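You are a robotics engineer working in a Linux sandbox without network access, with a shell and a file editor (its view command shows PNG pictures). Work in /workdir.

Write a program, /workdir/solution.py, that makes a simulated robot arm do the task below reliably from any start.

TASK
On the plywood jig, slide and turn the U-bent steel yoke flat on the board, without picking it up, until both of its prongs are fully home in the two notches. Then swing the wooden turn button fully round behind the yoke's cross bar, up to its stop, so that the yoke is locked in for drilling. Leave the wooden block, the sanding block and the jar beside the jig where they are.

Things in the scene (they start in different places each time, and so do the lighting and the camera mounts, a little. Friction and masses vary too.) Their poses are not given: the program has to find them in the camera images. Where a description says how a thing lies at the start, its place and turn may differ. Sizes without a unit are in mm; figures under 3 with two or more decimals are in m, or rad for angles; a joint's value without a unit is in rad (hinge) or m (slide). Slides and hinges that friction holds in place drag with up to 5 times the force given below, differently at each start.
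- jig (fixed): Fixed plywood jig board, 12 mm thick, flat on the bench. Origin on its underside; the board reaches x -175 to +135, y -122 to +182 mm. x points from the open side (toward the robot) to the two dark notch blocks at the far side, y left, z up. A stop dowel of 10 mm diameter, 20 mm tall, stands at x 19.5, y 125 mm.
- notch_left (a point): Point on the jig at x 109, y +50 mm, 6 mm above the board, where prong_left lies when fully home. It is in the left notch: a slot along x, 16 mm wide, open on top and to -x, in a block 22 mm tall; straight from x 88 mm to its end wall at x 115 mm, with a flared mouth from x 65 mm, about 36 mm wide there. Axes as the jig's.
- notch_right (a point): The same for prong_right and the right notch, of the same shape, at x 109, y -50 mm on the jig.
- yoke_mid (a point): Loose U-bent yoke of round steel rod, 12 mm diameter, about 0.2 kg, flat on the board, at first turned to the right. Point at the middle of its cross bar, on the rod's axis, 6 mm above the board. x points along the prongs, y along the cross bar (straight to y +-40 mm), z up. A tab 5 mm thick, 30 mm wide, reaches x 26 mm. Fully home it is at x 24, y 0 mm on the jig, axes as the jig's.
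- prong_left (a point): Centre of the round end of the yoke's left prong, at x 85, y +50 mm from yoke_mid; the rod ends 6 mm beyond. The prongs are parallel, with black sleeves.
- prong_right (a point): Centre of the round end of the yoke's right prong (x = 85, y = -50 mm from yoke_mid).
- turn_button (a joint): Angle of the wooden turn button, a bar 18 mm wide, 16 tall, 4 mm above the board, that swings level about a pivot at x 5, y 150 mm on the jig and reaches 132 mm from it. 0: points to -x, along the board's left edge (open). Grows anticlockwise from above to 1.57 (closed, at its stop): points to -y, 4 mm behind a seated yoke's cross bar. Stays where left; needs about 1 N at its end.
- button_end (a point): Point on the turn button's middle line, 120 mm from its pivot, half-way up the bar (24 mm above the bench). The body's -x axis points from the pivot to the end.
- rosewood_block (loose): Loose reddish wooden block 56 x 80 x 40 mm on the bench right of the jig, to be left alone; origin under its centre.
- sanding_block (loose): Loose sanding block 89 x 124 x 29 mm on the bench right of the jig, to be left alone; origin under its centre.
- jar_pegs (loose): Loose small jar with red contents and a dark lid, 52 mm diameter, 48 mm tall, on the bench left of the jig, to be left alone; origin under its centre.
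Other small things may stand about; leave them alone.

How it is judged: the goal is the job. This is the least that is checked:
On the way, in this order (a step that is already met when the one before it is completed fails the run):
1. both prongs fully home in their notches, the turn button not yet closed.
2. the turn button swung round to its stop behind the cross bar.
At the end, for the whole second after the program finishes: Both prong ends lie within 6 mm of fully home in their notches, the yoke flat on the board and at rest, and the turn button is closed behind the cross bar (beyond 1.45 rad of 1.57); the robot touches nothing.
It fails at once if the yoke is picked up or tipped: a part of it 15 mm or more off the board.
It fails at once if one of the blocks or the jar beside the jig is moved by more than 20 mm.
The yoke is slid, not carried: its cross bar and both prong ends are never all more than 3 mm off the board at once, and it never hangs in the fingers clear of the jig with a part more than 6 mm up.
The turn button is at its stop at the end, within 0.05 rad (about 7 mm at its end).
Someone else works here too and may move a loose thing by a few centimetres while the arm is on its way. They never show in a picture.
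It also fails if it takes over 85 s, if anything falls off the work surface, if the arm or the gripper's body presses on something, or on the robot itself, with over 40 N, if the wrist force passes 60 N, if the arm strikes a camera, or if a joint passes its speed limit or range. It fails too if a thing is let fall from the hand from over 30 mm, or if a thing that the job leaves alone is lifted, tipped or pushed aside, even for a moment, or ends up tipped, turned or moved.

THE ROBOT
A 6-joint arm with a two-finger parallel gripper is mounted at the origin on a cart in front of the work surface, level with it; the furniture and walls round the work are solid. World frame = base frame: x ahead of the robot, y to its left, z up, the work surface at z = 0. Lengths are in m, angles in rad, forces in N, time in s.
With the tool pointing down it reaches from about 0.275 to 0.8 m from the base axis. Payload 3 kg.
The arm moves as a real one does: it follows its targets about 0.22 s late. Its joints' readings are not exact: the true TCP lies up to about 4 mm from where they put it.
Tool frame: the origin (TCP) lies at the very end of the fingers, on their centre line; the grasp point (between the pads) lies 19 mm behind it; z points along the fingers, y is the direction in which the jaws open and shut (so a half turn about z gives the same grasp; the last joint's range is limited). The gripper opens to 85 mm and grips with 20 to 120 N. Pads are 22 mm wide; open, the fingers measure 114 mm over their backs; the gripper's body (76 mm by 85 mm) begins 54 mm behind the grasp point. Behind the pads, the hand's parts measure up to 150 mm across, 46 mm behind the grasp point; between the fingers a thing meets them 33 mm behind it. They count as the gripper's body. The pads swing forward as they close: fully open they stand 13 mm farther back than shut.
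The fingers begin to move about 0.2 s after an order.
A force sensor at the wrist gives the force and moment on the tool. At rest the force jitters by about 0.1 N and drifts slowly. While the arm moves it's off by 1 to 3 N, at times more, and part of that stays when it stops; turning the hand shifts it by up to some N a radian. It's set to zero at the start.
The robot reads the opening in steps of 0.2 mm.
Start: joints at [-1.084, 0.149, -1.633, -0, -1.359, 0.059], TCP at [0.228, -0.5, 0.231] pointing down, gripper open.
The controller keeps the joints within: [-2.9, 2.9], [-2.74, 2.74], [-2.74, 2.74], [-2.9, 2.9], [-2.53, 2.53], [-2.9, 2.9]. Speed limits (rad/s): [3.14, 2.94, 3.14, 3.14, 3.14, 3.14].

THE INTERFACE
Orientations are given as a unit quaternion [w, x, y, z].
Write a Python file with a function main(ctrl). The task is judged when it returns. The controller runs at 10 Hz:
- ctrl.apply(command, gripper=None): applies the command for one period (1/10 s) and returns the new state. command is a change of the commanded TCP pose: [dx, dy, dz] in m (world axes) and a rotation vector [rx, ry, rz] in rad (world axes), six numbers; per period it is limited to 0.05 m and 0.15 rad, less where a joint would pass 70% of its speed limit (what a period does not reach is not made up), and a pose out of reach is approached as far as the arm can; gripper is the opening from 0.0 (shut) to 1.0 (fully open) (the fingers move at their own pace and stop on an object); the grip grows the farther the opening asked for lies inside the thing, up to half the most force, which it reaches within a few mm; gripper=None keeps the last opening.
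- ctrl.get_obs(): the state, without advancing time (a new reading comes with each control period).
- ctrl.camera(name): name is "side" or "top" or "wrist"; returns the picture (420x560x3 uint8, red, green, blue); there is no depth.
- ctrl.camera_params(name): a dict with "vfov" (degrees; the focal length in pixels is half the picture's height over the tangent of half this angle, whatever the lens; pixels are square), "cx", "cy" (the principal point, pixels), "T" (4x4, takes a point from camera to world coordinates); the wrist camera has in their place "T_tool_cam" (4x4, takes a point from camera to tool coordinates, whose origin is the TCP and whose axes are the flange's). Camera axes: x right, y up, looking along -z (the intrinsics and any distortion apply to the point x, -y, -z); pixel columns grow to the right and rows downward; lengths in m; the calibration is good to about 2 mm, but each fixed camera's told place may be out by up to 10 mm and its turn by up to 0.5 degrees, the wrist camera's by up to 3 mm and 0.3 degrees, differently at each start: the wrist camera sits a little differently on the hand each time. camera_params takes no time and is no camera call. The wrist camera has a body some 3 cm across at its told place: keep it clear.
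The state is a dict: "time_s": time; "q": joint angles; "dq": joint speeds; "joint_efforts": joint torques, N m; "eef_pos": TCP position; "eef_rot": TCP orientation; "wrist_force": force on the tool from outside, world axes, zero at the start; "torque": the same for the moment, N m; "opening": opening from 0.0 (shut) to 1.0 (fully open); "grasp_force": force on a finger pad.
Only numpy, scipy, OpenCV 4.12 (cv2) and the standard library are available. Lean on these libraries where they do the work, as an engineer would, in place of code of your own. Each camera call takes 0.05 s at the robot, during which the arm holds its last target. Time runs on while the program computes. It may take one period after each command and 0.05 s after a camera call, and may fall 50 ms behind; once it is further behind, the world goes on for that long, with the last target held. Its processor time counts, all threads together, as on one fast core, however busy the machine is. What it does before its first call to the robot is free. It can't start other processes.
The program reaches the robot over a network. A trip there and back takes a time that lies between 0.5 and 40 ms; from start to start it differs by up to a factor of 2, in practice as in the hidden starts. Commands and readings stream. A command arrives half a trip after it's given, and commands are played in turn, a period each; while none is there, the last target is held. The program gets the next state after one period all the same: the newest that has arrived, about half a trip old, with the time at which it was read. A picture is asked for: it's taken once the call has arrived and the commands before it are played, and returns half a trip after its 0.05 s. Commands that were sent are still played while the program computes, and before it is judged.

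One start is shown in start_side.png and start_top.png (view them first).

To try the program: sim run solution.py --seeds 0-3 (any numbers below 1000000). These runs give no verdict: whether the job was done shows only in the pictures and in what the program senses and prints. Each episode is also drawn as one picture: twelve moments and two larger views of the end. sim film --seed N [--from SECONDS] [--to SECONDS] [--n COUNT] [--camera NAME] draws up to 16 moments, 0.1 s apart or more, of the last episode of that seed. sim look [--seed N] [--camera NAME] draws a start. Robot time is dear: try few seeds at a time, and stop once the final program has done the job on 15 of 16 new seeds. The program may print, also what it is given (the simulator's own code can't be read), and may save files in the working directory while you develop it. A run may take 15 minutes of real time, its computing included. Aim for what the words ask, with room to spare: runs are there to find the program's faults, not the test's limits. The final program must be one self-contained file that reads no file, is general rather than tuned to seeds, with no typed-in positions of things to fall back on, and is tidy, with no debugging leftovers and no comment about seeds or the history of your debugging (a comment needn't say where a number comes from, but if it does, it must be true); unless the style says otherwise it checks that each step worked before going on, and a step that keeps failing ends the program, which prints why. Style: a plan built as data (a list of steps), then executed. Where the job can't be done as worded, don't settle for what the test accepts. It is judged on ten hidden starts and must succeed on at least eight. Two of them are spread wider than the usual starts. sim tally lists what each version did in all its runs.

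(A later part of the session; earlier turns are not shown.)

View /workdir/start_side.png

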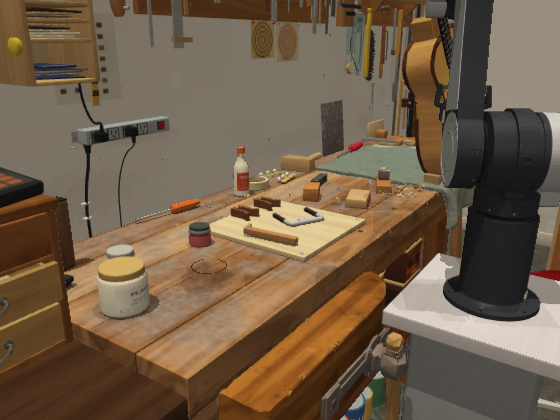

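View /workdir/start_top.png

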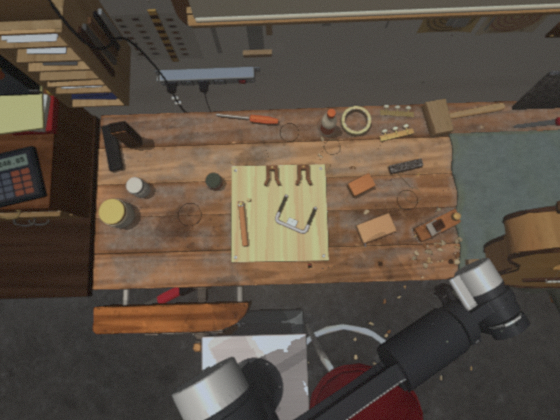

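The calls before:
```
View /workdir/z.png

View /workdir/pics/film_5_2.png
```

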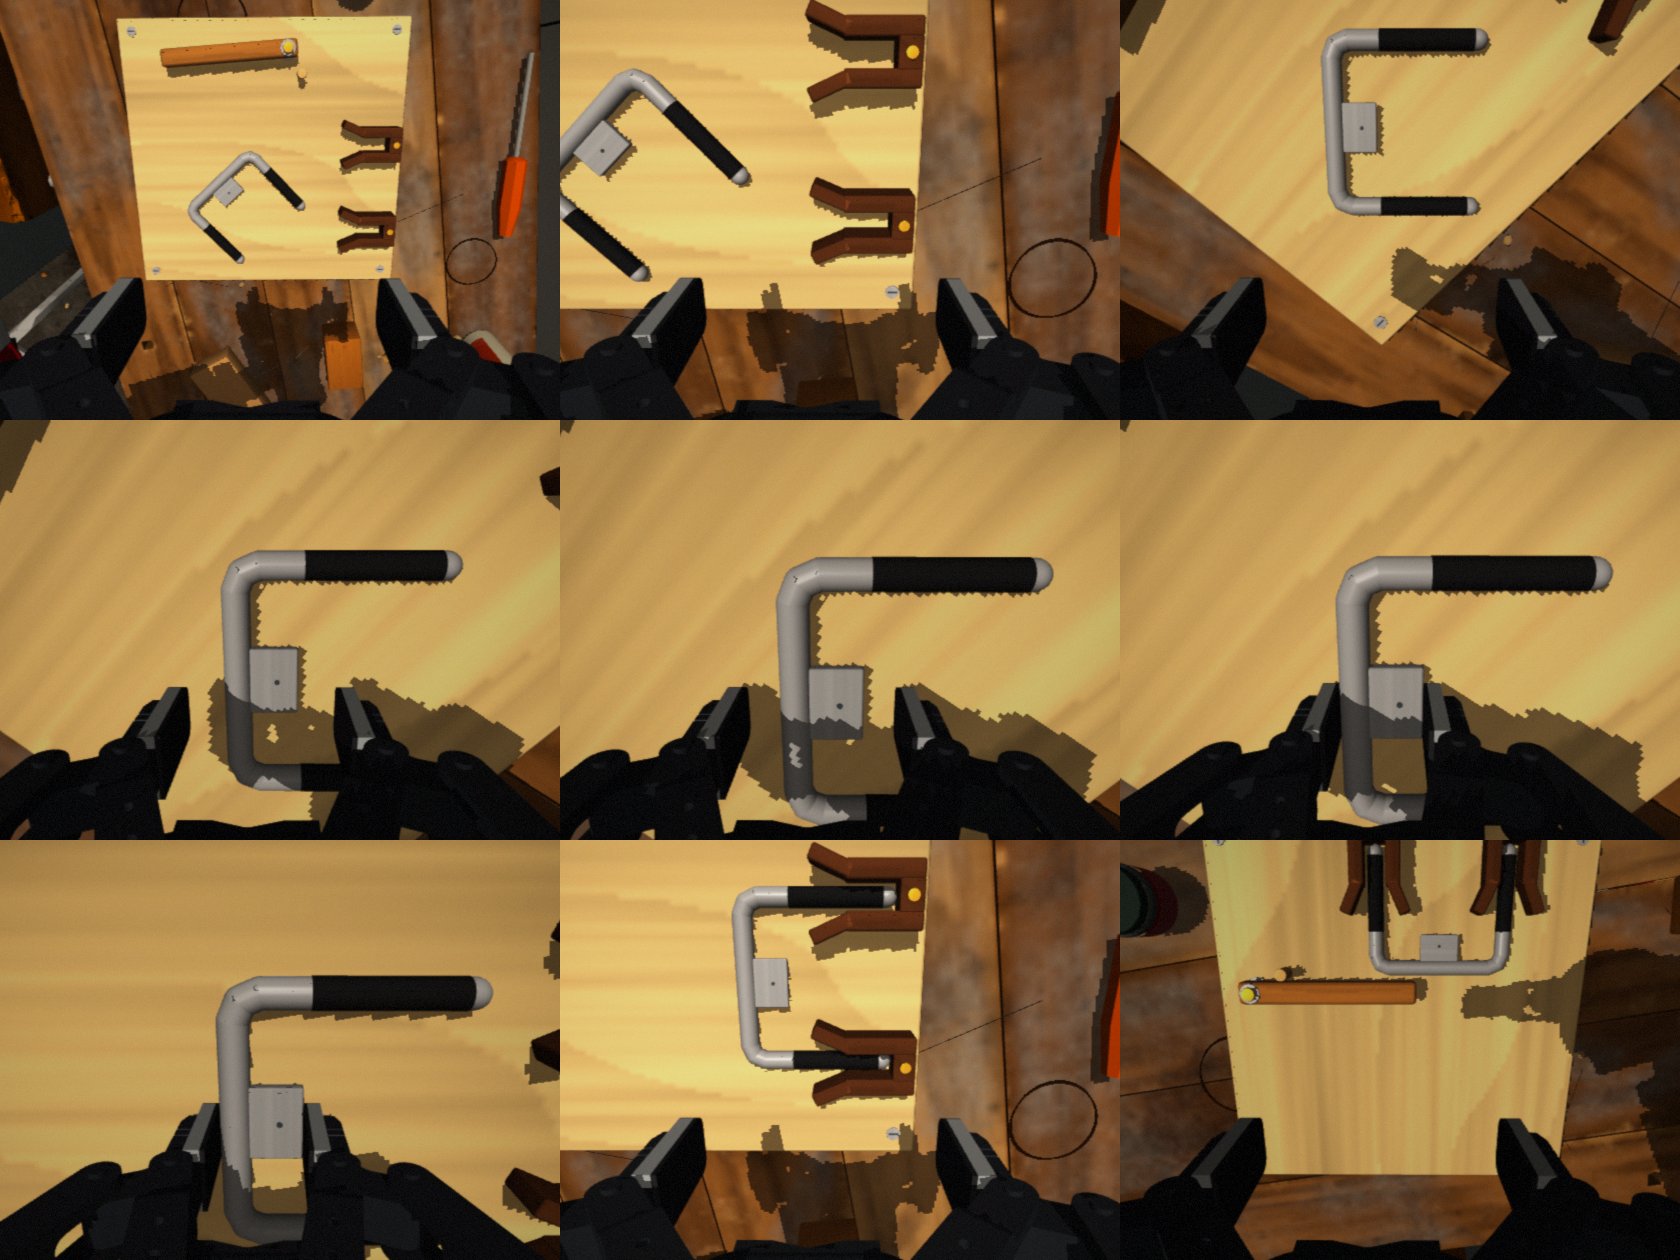

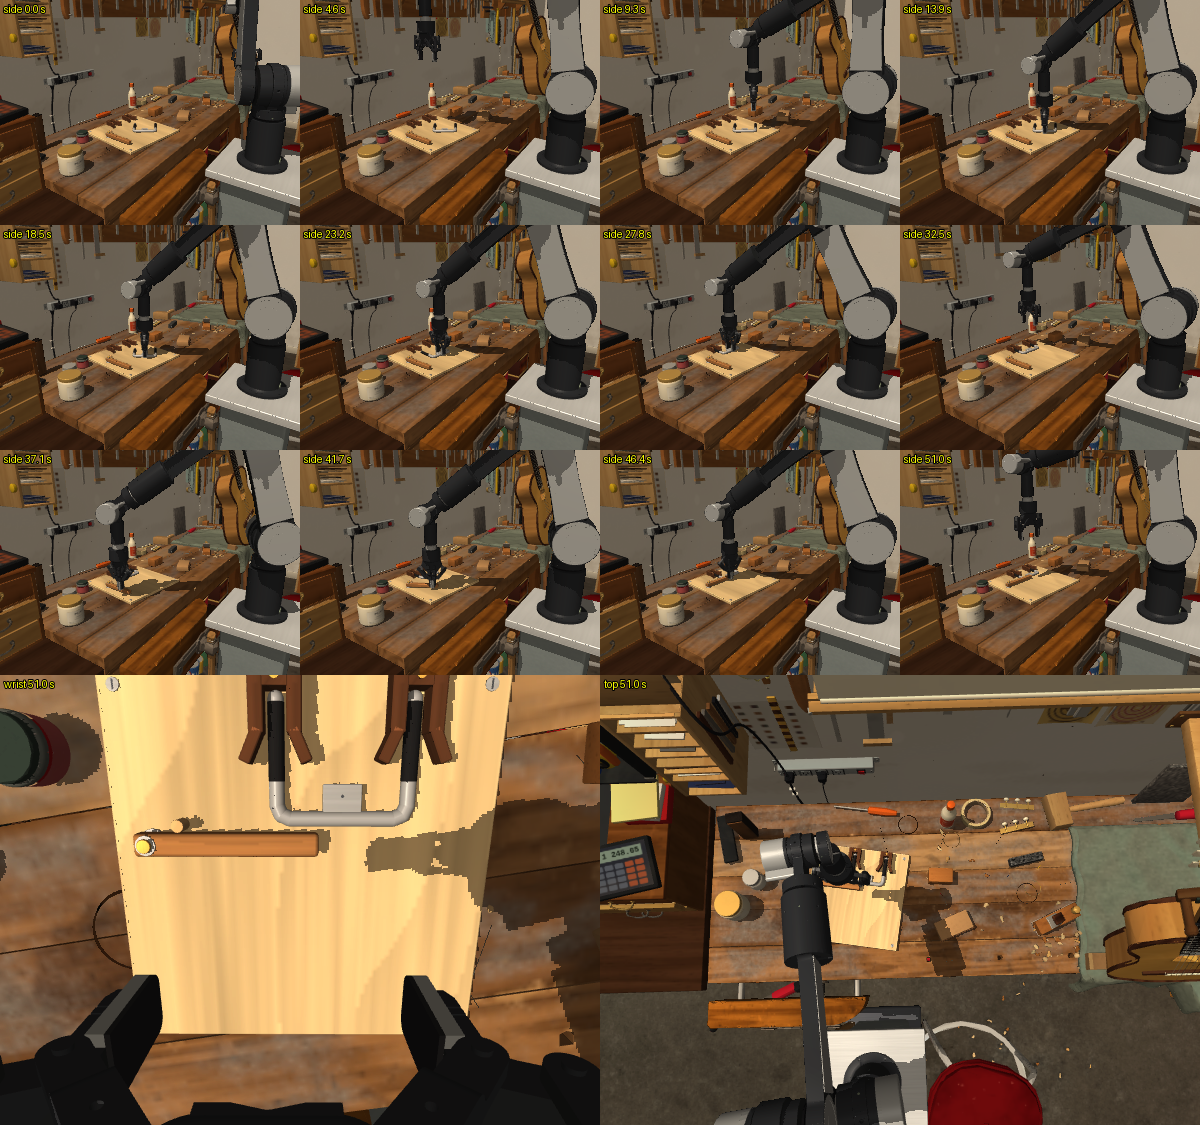

